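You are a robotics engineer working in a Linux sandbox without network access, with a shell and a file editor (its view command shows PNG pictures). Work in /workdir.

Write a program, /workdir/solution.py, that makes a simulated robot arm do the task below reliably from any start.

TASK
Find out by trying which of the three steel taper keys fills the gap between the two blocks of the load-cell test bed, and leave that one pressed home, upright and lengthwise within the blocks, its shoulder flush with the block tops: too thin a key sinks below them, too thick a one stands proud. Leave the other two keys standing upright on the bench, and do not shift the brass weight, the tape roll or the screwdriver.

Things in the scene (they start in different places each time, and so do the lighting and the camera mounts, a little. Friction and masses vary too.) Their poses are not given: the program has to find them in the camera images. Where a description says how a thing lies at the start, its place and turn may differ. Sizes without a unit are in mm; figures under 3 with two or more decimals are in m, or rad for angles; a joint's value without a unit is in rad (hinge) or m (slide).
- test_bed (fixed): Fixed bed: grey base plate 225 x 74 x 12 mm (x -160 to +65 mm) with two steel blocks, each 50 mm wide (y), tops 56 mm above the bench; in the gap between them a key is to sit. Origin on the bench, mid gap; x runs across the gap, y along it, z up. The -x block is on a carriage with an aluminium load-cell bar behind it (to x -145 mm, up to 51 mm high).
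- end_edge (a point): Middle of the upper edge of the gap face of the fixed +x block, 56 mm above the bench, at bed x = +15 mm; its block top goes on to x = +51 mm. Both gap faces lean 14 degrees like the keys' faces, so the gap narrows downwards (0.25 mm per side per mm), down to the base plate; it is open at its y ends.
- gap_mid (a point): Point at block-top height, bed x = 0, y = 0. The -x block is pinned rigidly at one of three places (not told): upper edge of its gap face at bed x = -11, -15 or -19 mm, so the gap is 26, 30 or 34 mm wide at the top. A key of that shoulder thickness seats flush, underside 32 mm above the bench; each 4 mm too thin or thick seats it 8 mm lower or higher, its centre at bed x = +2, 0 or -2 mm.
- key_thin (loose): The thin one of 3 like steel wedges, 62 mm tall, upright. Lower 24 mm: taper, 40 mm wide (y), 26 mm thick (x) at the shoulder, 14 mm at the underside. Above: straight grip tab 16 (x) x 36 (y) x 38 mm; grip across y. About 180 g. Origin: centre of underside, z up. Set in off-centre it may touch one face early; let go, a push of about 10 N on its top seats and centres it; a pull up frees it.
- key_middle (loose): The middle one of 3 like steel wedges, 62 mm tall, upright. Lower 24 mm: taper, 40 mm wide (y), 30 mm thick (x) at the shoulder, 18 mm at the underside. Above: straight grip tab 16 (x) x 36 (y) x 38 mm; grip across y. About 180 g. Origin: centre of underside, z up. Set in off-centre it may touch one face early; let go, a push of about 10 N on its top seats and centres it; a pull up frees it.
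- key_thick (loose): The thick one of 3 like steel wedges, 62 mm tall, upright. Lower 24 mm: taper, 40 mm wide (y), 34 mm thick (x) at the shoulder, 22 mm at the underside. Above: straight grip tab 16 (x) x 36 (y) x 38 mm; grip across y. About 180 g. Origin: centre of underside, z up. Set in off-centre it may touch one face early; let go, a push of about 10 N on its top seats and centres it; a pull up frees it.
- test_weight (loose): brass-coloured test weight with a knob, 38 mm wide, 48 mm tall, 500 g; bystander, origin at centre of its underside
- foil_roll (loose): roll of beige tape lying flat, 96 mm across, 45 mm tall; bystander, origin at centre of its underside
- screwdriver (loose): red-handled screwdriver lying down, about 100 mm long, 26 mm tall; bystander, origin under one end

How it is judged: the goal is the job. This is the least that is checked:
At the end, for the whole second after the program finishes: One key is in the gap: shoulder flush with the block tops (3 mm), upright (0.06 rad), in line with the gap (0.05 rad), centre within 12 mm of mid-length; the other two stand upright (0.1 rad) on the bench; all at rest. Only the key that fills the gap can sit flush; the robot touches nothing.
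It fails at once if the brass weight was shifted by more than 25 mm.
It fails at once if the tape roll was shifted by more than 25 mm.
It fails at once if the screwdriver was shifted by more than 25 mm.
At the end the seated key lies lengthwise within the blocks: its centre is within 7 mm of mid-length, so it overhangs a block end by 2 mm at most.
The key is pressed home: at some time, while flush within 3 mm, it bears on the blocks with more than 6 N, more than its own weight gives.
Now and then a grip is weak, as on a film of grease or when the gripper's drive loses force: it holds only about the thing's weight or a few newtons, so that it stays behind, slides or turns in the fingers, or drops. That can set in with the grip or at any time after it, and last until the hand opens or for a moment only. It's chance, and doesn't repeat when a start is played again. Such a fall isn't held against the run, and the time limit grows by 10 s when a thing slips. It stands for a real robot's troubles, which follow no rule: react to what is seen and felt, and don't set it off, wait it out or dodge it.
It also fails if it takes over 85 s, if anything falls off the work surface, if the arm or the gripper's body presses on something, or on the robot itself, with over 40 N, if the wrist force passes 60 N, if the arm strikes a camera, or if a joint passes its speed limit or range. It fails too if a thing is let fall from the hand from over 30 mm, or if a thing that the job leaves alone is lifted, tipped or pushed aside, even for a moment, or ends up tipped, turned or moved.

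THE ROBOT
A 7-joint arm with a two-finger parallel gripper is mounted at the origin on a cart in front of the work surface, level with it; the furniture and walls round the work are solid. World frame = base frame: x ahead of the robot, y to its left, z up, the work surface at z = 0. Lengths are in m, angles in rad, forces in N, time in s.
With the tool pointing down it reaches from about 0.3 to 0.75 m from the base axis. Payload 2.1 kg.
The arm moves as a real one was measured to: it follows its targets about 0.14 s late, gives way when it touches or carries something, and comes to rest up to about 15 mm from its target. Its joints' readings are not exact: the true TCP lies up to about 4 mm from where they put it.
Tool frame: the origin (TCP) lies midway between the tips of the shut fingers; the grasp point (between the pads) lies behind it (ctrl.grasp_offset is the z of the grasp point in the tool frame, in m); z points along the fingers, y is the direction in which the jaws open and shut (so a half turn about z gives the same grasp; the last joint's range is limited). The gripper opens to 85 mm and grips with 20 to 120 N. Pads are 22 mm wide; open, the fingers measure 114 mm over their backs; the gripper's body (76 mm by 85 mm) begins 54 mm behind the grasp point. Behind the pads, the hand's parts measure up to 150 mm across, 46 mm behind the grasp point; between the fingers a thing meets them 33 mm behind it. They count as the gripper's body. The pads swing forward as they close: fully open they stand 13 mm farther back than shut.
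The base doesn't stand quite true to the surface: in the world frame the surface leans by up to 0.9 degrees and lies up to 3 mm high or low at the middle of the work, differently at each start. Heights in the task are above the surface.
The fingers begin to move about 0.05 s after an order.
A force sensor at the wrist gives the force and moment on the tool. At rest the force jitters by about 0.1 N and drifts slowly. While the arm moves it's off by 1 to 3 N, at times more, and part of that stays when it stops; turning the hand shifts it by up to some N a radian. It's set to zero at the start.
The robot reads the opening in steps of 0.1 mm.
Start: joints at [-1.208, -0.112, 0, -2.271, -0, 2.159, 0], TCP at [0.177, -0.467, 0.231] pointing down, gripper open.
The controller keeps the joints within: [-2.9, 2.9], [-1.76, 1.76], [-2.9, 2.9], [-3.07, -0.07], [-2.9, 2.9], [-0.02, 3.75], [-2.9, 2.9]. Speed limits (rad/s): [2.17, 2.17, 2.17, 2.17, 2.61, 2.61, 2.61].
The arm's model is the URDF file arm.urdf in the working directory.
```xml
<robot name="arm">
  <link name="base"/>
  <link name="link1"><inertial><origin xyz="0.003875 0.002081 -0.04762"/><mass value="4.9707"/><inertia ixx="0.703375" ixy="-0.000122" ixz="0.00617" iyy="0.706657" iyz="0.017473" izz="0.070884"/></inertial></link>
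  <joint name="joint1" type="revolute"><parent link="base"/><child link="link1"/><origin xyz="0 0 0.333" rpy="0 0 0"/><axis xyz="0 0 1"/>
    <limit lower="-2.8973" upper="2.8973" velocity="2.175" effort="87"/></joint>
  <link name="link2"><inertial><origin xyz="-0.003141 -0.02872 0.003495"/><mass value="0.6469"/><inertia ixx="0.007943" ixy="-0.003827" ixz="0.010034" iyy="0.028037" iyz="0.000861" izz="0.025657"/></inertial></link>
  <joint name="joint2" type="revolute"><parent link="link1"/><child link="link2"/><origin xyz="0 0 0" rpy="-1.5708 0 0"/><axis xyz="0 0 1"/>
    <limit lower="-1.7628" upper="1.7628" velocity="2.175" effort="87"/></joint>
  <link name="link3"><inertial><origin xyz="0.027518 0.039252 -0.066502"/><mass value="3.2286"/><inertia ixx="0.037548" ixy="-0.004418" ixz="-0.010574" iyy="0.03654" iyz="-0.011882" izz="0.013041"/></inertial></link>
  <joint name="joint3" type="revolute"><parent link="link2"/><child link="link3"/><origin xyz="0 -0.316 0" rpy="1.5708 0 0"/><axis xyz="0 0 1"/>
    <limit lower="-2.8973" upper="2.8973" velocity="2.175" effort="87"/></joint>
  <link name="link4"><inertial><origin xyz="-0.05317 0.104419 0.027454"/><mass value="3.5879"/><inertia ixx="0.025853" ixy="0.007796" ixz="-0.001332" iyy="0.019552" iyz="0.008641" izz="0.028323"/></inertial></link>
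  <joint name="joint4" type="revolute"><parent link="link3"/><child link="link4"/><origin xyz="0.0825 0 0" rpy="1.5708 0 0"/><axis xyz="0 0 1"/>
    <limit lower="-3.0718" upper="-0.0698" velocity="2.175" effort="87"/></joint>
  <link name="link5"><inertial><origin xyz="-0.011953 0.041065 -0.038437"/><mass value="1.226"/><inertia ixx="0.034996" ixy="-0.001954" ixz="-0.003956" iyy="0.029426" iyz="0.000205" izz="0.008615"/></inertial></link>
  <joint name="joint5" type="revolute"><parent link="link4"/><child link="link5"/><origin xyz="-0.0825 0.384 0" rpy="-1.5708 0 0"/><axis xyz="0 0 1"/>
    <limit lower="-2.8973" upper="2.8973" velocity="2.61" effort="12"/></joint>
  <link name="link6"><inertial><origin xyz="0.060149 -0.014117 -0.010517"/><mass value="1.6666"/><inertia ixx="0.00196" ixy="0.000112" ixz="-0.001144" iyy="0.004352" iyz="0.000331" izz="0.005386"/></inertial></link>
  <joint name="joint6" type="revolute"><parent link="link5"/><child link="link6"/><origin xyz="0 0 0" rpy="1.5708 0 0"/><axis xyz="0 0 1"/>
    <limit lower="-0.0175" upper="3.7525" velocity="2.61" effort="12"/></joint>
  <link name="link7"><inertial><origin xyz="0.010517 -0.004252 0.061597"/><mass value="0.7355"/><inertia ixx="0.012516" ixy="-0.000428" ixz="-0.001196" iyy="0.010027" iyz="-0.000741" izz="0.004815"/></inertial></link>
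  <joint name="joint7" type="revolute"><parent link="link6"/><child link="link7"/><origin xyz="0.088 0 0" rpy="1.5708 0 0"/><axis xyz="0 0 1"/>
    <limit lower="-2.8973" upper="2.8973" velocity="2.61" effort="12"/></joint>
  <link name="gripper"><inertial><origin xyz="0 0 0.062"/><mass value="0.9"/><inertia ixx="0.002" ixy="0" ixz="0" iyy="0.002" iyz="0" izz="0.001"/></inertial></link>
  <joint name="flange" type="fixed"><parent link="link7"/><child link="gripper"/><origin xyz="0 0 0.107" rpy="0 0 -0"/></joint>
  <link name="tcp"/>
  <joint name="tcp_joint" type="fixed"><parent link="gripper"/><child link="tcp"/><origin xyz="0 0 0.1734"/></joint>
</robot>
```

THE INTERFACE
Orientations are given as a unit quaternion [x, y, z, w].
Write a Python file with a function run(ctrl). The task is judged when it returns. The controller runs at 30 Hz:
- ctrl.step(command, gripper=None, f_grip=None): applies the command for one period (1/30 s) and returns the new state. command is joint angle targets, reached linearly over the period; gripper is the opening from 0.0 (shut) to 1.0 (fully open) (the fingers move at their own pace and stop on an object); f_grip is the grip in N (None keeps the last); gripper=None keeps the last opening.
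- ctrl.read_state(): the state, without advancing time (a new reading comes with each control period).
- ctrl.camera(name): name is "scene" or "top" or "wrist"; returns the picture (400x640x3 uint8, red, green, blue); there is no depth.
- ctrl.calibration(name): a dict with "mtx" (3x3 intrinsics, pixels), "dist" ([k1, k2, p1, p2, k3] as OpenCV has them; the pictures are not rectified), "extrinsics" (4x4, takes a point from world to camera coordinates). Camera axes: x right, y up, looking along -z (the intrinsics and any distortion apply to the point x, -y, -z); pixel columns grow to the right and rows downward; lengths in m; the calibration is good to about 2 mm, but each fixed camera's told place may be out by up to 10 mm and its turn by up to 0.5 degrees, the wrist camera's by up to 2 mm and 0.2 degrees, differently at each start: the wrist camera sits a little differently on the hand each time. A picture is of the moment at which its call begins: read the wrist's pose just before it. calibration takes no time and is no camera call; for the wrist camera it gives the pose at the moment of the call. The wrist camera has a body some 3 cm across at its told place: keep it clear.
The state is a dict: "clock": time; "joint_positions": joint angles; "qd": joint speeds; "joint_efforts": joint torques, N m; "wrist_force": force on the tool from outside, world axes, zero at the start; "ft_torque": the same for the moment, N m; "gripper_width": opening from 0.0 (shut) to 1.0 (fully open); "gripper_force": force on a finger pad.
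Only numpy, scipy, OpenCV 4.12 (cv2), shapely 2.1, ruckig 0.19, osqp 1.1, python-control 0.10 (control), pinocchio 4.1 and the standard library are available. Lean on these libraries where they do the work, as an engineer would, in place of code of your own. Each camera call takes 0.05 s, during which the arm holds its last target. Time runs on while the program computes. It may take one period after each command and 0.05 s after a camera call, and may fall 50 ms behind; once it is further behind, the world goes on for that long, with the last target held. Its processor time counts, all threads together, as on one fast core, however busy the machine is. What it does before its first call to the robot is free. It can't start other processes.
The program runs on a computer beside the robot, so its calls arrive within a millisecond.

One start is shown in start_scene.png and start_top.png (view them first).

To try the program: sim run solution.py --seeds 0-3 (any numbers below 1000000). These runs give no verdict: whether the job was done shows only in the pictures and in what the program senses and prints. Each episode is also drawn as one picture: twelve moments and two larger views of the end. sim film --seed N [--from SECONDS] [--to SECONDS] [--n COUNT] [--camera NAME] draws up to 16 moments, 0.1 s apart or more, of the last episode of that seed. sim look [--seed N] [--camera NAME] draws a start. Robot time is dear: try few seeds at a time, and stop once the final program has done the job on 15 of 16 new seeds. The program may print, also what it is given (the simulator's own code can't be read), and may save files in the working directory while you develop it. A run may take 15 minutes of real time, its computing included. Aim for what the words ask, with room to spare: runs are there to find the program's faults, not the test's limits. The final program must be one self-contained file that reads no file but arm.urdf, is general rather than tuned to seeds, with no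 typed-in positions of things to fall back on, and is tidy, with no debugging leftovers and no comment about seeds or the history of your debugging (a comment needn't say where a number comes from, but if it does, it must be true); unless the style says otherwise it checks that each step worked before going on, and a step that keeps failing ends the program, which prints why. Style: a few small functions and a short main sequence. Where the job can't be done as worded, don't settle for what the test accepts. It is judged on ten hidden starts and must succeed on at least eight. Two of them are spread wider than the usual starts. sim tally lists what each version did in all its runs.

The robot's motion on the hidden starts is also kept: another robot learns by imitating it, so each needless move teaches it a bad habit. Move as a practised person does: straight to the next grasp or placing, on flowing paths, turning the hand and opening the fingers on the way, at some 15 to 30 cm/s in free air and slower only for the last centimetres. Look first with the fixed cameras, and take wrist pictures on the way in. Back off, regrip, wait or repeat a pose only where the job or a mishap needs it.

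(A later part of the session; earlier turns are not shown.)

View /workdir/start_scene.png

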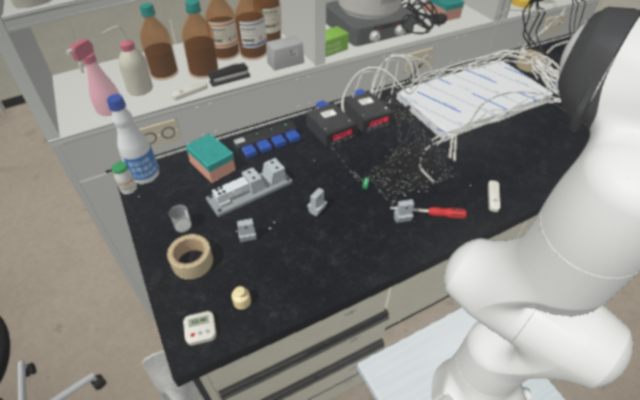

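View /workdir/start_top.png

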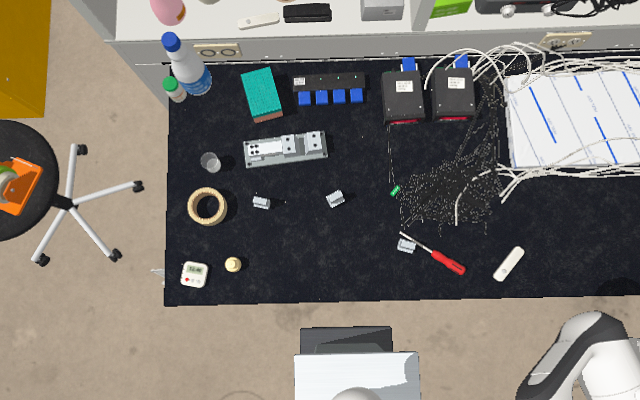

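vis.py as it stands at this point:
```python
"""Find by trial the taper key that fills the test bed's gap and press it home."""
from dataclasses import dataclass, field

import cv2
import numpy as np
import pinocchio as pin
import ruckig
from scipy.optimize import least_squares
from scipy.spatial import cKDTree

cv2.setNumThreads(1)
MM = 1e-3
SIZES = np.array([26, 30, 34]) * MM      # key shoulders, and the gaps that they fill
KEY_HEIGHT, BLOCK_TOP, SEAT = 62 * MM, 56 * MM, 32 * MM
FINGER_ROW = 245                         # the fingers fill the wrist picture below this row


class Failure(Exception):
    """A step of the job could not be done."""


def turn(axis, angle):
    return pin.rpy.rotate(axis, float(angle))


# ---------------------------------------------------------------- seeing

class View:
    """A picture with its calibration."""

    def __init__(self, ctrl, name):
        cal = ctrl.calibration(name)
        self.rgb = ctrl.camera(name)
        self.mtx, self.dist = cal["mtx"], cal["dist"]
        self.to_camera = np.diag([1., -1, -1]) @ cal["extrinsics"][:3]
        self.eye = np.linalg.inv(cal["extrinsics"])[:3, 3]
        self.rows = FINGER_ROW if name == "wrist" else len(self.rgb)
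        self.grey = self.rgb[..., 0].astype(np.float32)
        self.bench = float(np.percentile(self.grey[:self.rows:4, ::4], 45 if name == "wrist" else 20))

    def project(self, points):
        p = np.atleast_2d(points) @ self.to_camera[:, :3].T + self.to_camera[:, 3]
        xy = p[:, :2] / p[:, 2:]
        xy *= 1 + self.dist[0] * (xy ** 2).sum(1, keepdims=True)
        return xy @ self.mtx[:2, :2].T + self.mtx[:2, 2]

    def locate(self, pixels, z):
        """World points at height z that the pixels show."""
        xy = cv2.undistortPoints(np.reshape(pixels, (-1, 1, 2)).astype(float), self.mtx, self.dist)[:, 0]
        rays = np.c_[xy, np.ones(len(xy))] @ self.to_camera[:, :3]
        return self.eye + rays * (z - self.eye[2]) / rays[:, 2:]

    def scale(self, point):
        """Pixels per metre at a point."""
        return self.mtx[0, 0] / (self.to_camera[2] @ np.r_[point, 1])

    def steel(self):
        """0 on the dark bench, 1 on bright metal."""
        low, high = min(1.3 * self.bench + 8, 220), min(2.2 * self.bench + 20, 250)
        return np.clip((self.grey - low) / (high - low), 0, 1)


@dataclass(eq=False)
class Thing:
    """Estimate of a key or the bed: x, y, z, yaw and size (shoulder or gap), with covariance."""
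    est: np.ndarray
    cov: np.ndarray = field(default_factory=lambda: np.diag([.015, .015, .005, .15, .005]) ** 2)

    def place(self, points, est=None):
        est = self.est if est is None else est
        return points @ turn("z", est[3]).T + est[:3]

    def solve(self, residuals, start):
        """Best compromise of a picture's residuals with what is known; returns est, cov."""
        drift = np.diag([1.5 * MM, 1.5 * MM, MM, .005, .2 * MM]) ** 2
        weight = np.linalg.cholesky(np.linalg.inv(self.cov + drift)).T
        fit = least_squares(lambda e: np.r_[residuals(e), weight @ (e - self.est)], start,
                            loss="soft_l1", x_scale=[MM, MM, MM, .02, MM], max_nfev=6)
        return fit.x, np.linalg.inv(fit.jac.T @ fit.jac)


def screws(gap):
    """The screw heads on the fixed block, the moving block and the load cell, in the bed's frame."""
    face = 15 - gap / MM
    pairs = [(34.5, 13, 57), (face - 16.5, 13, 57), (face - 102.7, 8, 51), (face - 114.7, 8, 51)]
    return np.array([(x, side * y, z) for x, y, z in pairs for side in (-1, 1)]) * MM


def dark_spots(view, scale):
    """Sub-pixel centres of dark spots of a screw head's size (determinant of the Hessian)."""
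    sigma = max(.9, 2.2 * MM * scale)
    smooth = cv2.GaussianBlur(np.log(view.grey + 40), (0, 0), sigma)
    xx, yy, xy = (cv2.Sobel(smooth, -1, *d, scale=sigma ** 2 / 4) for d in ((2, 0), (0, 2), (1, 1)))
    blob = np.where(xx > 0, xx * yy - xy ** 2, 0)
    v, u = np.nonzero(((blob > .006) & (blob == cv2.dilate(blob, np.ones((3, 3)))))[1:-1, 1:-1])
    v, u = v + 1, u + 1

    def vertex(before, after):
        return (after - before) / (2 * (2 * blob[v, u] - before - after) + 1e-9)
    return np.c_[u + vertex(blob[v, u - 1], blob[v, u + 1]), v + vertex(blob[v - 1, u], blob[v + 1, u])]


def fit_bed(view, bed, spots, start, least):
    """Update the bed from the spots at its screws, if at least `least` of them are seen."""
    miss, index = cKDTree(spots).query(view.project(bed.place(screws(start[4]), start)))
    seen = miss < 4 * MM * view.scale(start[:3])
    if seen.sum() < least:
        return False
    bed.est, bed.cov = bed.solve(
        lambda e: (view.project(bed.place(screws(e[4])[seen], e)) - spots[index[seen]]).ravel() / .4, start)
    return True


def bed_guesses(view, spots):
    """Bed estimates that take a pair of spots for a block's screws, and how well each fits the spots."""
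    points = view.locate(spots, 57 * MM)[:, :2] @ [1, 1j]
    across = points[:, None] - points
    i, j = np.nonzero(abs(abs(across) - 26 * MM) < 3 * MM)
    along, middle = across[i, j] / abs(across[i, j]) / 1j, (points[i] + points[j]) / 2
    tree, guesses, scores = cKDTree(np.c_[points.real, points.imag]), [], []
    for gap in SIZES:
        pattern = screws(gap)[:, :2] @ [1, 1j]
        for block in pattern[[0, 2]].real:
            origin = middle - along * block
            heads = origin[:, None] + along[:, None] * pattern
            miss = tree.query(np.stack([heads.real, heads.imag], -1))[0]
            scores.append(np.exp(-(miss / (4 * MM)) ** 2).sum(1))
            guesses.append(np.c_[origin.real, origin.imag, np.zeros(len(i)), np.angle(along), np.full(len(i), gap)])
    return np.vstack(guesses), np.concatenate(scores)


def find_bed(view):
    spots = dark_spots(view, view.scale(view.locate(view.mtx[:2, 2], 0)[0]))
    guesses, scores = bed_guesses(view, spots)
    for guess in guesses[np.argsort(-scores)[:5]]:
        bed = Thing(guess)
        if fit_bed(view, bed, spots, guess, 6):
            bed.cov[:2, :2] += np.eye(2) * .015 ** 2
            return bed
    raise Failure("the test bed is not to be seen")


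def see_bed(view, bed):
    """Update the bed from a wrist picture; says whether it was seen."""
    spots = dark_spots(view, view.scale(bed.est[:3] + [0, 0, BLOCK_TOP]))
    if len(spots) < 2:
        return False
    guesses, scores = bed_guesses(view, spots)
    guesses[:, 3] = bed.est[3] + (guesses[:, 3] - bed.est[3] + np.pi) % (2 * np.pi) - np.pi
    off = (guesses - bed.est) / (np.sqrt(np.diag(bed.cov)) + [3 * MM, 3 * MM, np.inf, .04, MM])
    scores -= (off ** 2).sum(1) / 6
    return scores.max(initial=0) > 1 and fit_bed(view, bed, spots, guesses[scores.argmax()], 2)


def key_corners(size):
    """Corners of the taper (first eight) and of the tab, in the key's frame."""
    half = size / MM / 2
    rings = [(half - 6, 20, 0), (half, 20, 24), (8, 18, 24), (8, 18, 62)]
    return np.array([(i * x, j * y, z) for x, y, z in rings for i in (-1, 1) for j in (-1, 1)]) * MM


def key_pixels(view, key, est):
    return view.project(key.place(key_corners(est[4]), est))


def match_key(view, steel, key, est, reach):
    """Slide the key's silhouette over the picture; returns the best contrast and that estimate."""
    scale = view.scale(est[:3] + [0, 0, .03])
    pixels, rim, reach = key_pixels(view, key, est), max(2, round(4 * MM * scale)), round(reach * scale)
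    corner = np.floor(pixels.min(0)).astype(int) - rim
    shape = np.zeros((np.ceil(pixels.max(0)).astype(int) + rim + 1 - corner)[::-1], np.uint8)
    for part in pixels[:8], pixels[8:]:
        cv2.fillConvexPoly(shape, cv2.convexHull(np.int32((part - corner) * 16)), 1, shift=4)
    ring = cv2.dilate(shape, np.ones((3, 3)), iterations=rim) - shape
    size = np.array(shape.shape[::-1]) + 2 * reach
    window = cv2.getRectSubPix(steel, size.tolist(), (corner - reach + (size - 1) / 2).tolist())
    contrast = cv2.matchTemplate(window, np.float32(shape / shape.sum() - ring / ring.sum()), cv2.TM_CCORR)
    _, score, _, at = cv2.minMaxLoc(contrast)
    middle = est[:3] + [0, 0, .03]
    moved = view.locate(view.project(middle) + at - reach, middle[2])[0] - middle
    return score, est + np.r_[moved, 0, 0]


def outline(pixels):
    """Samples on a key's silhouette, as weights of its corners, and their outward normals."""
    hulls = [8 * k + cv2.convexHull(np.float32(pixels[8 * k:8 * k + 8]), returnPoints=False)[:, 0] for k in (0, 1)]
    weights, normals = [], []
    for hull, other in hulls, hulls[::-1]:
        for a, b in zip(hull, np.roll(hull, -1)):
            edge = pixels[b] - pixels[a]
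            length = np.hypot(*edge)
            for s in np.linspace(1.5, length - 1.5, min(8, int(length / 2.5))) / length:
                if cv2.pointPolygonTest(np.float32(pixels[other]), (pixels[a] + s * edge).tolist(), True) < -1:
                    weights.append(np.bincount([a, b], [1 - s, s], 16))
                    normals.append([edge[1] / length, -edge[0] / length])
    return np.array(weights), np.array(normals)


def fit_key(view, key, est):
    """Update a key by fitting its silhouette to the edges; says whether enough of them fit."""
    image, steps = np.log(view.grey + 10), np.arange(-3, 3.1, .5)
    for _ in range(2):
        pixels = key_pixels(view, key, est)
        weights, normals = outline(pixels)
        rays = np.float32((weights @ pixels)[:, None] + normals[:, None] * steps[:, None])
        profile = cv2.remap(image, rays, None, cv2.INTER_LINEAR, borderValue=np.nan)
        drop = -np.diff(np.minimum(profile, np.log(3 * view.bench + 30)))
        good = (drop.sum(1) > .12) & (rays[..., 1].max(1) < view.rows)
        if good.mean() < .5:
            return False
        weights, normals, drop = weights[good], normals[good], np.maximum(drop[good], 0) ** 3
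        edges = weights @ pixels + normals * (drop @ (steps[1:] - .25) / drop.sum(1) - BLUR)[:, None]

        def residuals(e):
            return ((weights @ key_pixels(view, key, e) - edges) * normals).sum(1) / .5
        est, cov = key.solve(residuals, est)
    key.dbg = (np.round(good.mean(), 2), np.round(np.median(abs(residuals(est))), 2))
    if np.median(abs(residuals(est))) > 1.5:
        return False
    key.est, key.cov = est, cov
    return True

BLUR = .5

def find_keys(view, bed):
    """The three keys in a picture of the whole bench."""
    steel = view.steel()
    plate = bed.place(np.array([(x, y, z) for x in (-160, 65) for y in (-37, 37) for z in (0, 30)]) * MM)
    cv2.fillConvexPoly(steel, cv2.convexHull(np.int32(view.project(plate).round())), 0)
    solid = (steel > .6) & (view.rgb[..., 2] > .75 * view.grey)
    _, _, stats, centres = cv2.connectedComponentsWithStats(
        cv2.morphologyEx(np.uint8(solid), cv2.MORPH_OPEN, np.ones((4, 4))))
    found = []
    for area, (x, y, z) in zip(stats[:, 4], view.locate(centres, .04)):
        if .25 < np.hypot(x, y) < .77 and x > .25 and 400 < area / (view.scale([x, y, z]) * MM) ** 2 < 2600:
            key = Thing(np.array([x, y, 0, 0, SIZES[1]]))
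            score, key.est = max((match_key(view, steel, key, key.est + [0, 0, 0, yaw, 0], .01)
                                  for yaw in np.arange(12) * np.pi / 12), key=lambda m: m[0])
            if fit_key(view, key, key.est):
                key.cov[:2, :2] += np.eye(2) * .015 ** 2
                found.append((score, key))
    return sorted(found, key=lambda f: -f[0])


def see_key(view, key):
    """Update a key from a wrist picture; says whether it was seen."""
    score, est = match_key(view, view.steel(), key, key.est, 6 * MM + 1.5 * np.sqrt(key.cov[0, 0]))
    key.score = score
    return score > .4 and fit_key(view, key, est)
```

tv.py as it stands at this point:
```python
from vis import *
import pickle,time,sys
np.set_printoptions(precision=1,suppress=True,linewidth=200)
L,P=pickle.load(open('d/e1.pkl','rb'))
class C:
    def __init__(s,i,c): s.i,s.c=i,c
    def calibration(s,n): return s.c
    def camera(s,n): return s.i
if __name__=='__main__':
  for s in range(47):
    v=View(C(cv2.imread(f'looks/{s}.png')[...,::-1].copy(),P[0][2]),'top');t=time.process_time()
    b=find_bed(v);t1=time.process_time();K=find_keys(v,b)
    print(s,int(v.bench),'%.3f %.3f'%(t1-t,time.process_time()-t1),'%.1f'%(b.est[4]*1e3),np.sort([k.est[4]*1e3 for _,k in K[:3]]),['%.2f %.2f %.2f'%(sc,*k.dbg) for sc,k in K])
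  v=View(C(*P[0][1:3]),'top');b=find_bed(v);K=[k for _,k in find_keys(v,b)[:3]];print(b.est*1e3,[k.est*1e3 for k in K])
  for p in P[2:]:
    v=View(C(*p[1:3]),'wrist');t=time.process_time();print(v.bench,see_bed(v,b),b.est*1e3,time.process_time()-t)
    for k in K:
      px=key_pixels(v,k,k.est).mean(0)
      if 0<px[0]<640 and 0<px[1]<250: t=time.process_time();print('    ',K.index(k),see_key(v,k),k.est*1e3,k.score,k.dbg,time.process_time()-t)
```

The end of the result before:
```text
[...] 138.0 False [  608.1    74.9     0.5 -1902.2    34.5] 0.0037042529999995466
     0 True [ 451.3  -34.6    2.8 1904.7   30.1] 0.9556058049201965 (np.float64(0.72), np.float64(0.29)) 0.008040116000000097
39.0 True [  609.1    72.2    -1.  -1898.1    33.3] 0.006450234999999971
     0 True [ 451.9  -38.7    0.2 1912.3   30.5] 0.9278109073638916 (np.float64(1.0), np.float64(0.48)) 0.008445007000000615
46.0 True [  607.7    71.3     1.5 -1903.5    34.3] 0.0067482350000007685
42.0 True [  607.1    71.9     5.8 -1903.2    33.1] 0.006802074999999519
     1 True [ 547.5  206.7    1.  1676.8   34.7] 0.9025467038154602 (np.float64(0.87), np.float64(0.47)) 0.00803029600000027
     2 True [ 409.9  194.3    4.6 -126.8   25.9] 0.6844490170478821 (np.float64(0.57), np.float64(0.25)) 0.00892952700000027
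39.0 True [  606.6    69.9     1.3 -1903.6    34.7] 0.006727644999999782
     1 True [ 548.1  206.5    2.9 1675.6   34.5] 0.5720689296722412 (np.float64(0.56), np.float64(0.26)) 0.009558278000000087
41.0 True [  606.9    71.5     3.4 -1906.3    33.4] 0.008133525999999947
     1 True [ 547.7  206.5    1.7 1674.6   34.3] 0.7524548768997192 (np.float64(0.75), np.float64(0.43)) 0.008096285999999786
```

```bash
cd /workdir; python - <<'E'
s=open('vis.py').read()
a=s.index('        weight = np.linalg.cholesky'); b=s.index('def screws')
s=s[:a]+'''        known, est = np.linalg.inv(self.cov + drift), start
        jac = approx_fprime(start, residuals, 1e-6)
        for _ in range(5):
            r = residuals(start) + jac @ (est - start) if _ else residuals(start)
            weighted = jac.T / (1 + (r / 2) ** 2)
            cov = np.linalg.inv(weighted @ jac + known)
            est = est - cov @ (weighted @ r + known @ (est - self.est))
        return est, cov


'''+s[b:]
s=s.replace('import least_squares','import approx_fprime')
s=s.replace("r = residuals(start) + jac @ (est - start) if _ else residuals(start)","r = residuals(est)")
a=s.index('def fit_key'); b=s.index('def find_keys')
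s=s[:a]+'''def fit_key(view, key, est):
    """Fit a key's silhouette to the edges; returns the share of it that fits, and est, cov."""
    image, steps = np.log(view.grey + 10), np.arange(-3, 3.1, .5)
    for _ in range(3):
        pixels = key_pixels(view, key, est)
        weights, normals = outline(pixels)
        rays = np.float32((weights @ pixels)[:, None] + normals[:, None] * steps[:, None])
        profile = cv2.remap(image, rays, None, cv2.INTER_LINEAR, borderValue=np.nan)
        drop = -np.diff(np.minimum(profile, np.log(3 * view.bench + 30)))
        good = (drop.sum(1) > .12) & (rays[..., 1].max(1) < view.rows)
        if good.mean() < .4:
            return 0, key.est, key.cov
        weights, normals, drop = weights[good], normals[good], np.maximum(drop[good], 0) ** 3
        edges = weights @ pixels + normals * (drop @ (steps[1:] - .25) / drop.sum(1) - BLUR)[:, None]

        def residuals(e):
            return ((weights @ key_pixels(view, key, e) - edges) * normals).sum(1) / .5
        est, cov = key.solve(residuals, est)
    odd_size = max(0, abs(est[4] - SIZES[1]) - 5.5 * MM) / (10 * MM)
    return np.exp(-residuals(est) ** 2 / 2).sum() / len(good) - odd_size, est, cov

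BLUR = .5

'''+s[b:]
a=s.index("            key = Thing(np.array([x, y, 0, 0")
s=s[:a]+'''            fits = []
            for quarter in 0, 1:
                key = Thing(np.array([x, y, 0, 0, SIZES[1]]))
                contrast, key.est = max((match_key(view, steel, key, key.est + [0, 0, 0, yaw, 0], .01)
                                         for yaw in (np.arange(5) / 5 + quarter) * np.pi / 2), key=lambda m: m[0])
                share, key.est, key.cov = fit_key(view, key, key.est)
                key.cov[:2, :2] += np.eye(2) * .015 ** 2
                key.dbg=(contrast,share)
                fits.append((contrast + share, key))
            found.append(max(fits, key=lambda f: f[0]))
    return sorted(found, key=lambda f: -f[0])


def see_key(view, key):
    """Update a key from a wrist picture; says whether it was seen."""
    score, est = match_key(view, view.steel(), key, key.est, 6 * MM + 1.5 * np.sqrt(key.cov[0, 0]))
    share, est, cov = fit_key(view, key, est)
    key.score = score;key.dbg=share
    if share > .4:
        key.est, key.cov = est, cov
    return share > .4
'''
open('vis.py','w').write(s)
E
sed -i "s/'%.2f %.2f %.2f'%(sc,\*k.dbg)/'%.2f %.2f'%k.dbg/; s/    print(s,int/    o=v.rgb[...,::-1].copy();o=cv2.resize(o,None,fx=5,fy=5,interpolation=cv2.INTER_CUBIC)\n    for _,k in K[:3]:\n      px=key_pixels(v,k,k.est)*5+2;[cv2.polylines(o,[cv2.convexHull(np.int32(p))],True,(0,0,255)) for p in(px[:8],px[8:])];x,y=px.mean(0).astype(int);T.append(cv2.putText(o[y-78:y+78,x-78:x+78].copy(),'%d %.1f'%(s,k.est[4]*1e3),(2,14),0,.5,(0,255,0)))\n&/; s/^  for s in range(47)/  T=[]\n&/" tv.py; echo "  T+=[T[0]*0]*3;cv2.imwrite('m.png',np.vstack([np.hstack(T[i:i+12]) for i in range(0,144,12)]))" >> tv.py; OMP_NUM_THREADS=1 python tv.py
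```

View /workdir/m.png

```text
0 33 0.026 0.058 34.0 [26.4 30.7 32.8] ['0.89 0.97', '0.79 0.94', '0.80 0.91']
1 30 0.022 0.048 31.2 [25.5 28.8 29.3] ['0.79 0.95', '0.81 0.91', '0.78 0.87', '0.28 0.00']
2 32 0.025 0.063 32.5 [27.1 30.  30. ] ['0.89 0.96', '0.80 0.92', '0.72 0.75', '0.49 0.94', '0.67 0.45']
3 33 0.019 0.051 24.6 [24.4 28.6 29.9] ['0.82 0.96', '0.76 0.85', '0.78 0.72', '0.61 0.54']
4 34 0.023 0.055 30.2 [25.1 31.3 32.4] ['0.79 0.89', '0.86 0.82', '0.70 0.83', '0.66 0.35']
5 35 0.020 0.050 31.8 [24.2 28.3 33.9] ['0.80 0.94', '0.75 0.96', '0.85 0.83', '0.63 0.48']
6 38 0.014 0.062 32.7 [29.8 30.  32.6] ['0.82 0.94', '0.82 0.94', '0.72 0.91', '0.67 0.54', '0.69 0.42']
7 31 0.019 0.043 27.6 [27.5 30.5 32.9] ['0.81 0.85', '0.76 0.83', '0.76 0.79']
8 35 0.020 0.040 32.8 [24.3 27.8 32.8] ['0.82 0.95', '0.85 0.91', '0.74 0.87']
9 30 0.021 0.054 28.4 [24.  27.9 30. ] ['0.80 0.96', '0.82 0.91', '0.73 0.74', '0.61 0.43']
10 37 0.018 0.052 32.3 [27.2 27.7 32.5] ['0.85 0.86', '0.82 0.79', '0.74 0.85', '0.63 0.55']
11 30 0.021 0.049 25.6 [24.6 29.6 33.2] ['0.80 0.98', '0.83 0.88', '0.76 0.95', '0.62 0.50']
12 30 0.021 0.040 28.4 [25.7 30.1 32. ] ['0.88 0.92', '0.77 0.91', '0.73 0.86']
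13 40 0.012 0.040 30.8 [29.9 30.7 32.6] ['0.83 0.94', '0.87 0.89', '0.80 0.88']
14 31 0.020 0.053 34.1 [26.6 30.  33.6] ['0.97 0.98', '0.86 0.94', '0.80 0.87', '0.63 0.53']
15 44 0.014 0.054 33.8 [26.5 28.3 29.9] ['0.83 0.93', '0.72 0.88', '0.73 0.66', '0.46 0.36']
16 33 0.018 0.050 28.4 [27.1 29.2 30.1] ['0.74 0.90', '0.65 0.98', '0.75 0.75', '0.51 0.97']
17 39 0.012 0.055 27.0 [25.2 28.7 34.1] ['0.78 0.84', '0.78 0.81', '0.71 0.69', '0.59 0.42']
18 33 0.019 0.050 24.1 [28.9 30.  30.1] ['0.82 0.94', '0.77 0.98', '0.74 0.91', '0.67 0.55']
19 35 0.018 0.059 27.7 [25.7 27.4 30.6] ['0.81 0.98', '0.69 0.85', '0.54 0.80', '0.48 0.81', '0.63 0.61']
20 38 0.013 0.051 33.3 [29.9 30.1 30.3] ['0.89 0.98', '0.85 0.95', '0.80 0.95', '0.64 0.56']
21 37 0.016 0.053 24.6 [22.8 28.4 32.9] ['0.83 0.75', '0.78 0.68', '0.67 0.58', '0.57 0.49']
22 34 0.021 0.052 31.5 [25.5 28.7 30.7] ['0.80 0.87', '0.75 0.79', '0.71 0.83', '0.67 0.44']
23 31 0.023 0.061 24.9 [27.8 30.3 30.4] ['0.81 0.96', '0.84 0.92', '0.80 0.73', '0.60 0.45', '0.26 0.00']
24 33 0.020 0.072 30.7 [29.9 30.  32.7] ['0.81 0.99', '0.79 0.93', '0.77 0.92', '0.64 0.52', '0.68 0.41', '0.38 0.39']
25 41 0.010 0.049 32.4 [26.6 27.7 30.9] ['0.77 0.87', '0.69 0.85', '0.75 0.63', '0.62 0.54']
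26 35 0.014 0.064 24.7 [24.5 31.4 31.4] ['0.86 0.84', '0.85 0.84', '0.71 0.85', '0.79 0.75', '0.60 0.55']
27 30 0.018 0.040 27.9 [24.8 29.5 29.6] ['0.85 0.93', '0.77 0.91', '0.76 0.89']
28 29 0.019 0.051 26.3 [28.9 29.5 32.7] ['0.88 0.85', '0.76 0.91', '0.78 0.87', '0.61 0.49']
29 30 0.020 0.110 24.7 [25.3 29.4 33.6] ['0.87 0.87', '0.80 0.92', '0.78 0.92', '0.29 0.00', '0.28 0.00', '0.27 0.00', '0.26 0.00', '0.25 0.00', '0.19 0.00', '0.16 0.00', '0.14 0.00', '0.13 0.00', '0.04 0.00', '0.00 0.00', '0.00 0.00']
30 33 0.017 0.043 28.4 [27.2 28.3 28.9] ['0.82 0.85', '0.77 0.81', '0.78 0.76']
31 30 0.021 0.052 24.4 [26.5 29.3 33.2] ['0.77 0.90', '0.72 0.84', '0.76 0.74', '0.57 0.59']
32 35 0.023 0.069 33.0 [25.7 29.9 32.8] ['0.81 0.81', '0.74 0.80', '0.64 0.69', '0.37 0.73', '0.68 0.37', '0.36 0.63']
33 33 0.019 0.064 24.5 [24.8 29.4 32.8] ['0.79 0.96', '0.83 0.86', '0.68 0.63', '0.67 0.55', '0.68 0.45']
34 44 0.012 0.054 34.4 [24.5 27.4 30.1] ['0.82 0.99', '0.79 0.85', '0.64 0.73', '0.63 0.46']
35 41 0.012 0.050 29.5 [24.  27.7 30. ] ['0.77 0.97', '0.81 0.91', '0.68 0.59', '0.64 0.50']
36 40 0.012 0.050 24.9 [23.8 28.  31.9] ['0.81 0.92', '0.84 0.83', '0.72 0.87', '0.59 0.57']
37 32 0.020 0.039 33.1 [27.5 27.6 32.7] ['0.81 0.95', '0.87 0.89', '0.73 0.83']
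38 40 0.012 0.066 30.2 [24.  29.3 32.8] ['0.82 0.90', '0.74 0.85', '0.72 0.78', '0.68 0.52', '0.55 0.54']
39 33 0.020 0.049 32.5 [28.2 28.9 29.3] ['0.84 0.83', '0.79 0.87', '0.76 0.90', '0.65 0.56']
40 36 0.014 0.061 34.0 [25.4 28.2 32.4] ['0.78 0.92', '0.71 0.81', '0.60 0.81', '0.45 0.80', '0.56 0.52']
41 42 0.012 0.051 25.2 [29.5 30.  33.3] ['0.76 0.86', '0.71 0.88', '0.74 0.78', '0.56 0.53']
42 43 0.011 0.049 28.8 [24.5 29.9 32.5] ['0.70 0.92', '0.70 0.91', '0.54 0.91', '0.58 0.46']
43 33 0.020 0.042 29.6 [24.2 28.4 30.1] ['0.83 0.95', '0.85 0.80', '0.72 0.71']
44 30 0.020 0.039 25.7 [25.1 29.1 32.1] ['0.88 0.95', '0.79 0.95', '0.76 0.84']
45 30 0.018 0.040 29.1 [29.4 29.5 31.8] ['0.86 0.91', '0.77 0.90', '0.74 0.88']
46 35 0.018 0.050 31.2 [25.  29.2 32.1] ['0.82 0.83', '0.80 0.81', '0.72 0.85', '0.64 0.49']
[  614.2    69.9     0.2 -1916.8    34. ] [array([ 458.2,  -40. ,   -0.2, 1914.7,   30.7]), array([ 420.3,  196.3,   -0.5, -115.6,   26.4]), array([ 559.3,  205.6,   -0.8, 1668.3,   32.8])]
54.0 True [  609.9    76.5     0.4 -1915.8    33.9] 0.004696633000000006
     0 True [ 453.   -34.3   -0.3 1909.1   30.3] 0.9271721243858337 0.8777814510005555 0.005614293999999909
51.0 True [  607.     75.3     3.4 -1904.6    33.7] 0.004967783999999753
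     0 True [ 451.9  -35.2    1.  1908.    30.1] 0.9382113218307495 0.9676031728041389 0.004763134000000058
     1 True [ 411.6  200.6    0.1 -125.2   26.6] 0.8469164967536926 0.8896753488753517 0.0057424250000002175
     2 True [ 550.9  211.7    0.9 1683.2   33.8] 0.8710107803344727 0.8859346607877271 0.005552544000000381
48.0 True [  607.5    75.1     1.8 -1902.     34. ] 0.00468738400000035
     0 True [ 451.7  -35.5    1.2 1911.5   30.2] 0.9347496032714844 0.9432516102340156 0.005323574000000164
     1 True [ 411.5  198.9    0.5 -124.5   26.7] 0.952470064163208 0.9251269617290793 0.004913402999999761
     2 True [ 550.4  210.5    1.1 1682.2   34.5] 0.937163770198822 0.7126283841524856 0.004886803999999856
86.0 False [  607.5    75.1     1.8 -1902.     34. ] 0.00376964200000085
     0 True [ 451.6  -34.3    0.6 1905.7   30.1] 0.9413701295852661 0.8615431285740945 0.005401873999999474
     1 True [ 411.8  201.2    2.2 -130.    26.5] 0.7214629054069519 0.6172054614162648 0.005647163999999982
138.0 False [  607.5    75.1     1.8 -1902.     34. ] 0.003698122999999498
     0 True [ 451.4  -34.5    2.2 1904.8   30.2] 0.955382227897644 0.6209321011216135 0.005705923999999918
39.0 True [  609.9    72.1    -3.  -1894.6    34.4] 0.005100204000000552
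     0 True [ 452.   -38.5    0.6 1911.4   30.4] 0.9287239909172058 0.8252231893225092 0.005703984000000162
46.0 True [  607.9    70.6    -1.4 -1900.2    34.8] 0.004707352999999692
42.0 True [  606.8    71.1     3.2 -1902.8    34.2] 0.0050128139999996435
     1 True [ 409.6  194.4    4.3 -126.    26.1] 0.6956982612609863 0.5228030469131412 0.006082973999999908
     2 True [ 547.6  206.6    1.2 1677.2   34.5] 0.8970819711685181 0.7554246080420962 0.005393323999999922
39.0 True [  607.     70.7     3.2 -1903.4    34. ] 0.004762924000000446
     2 True [ 548.1  206.5    2.8 1675.6   34.4] 0.5719467997550964 0.5348195156198896 0.00601625500000047
41.0 True [  606.7    71.1     2.7 -1906.5    33.8] 0.004680534000000236
     2 True [ 547.8  206.5    1.8 1674.9   34.3] 0.7513823509216309 0.6458034330875191 0.005723453999999961
```

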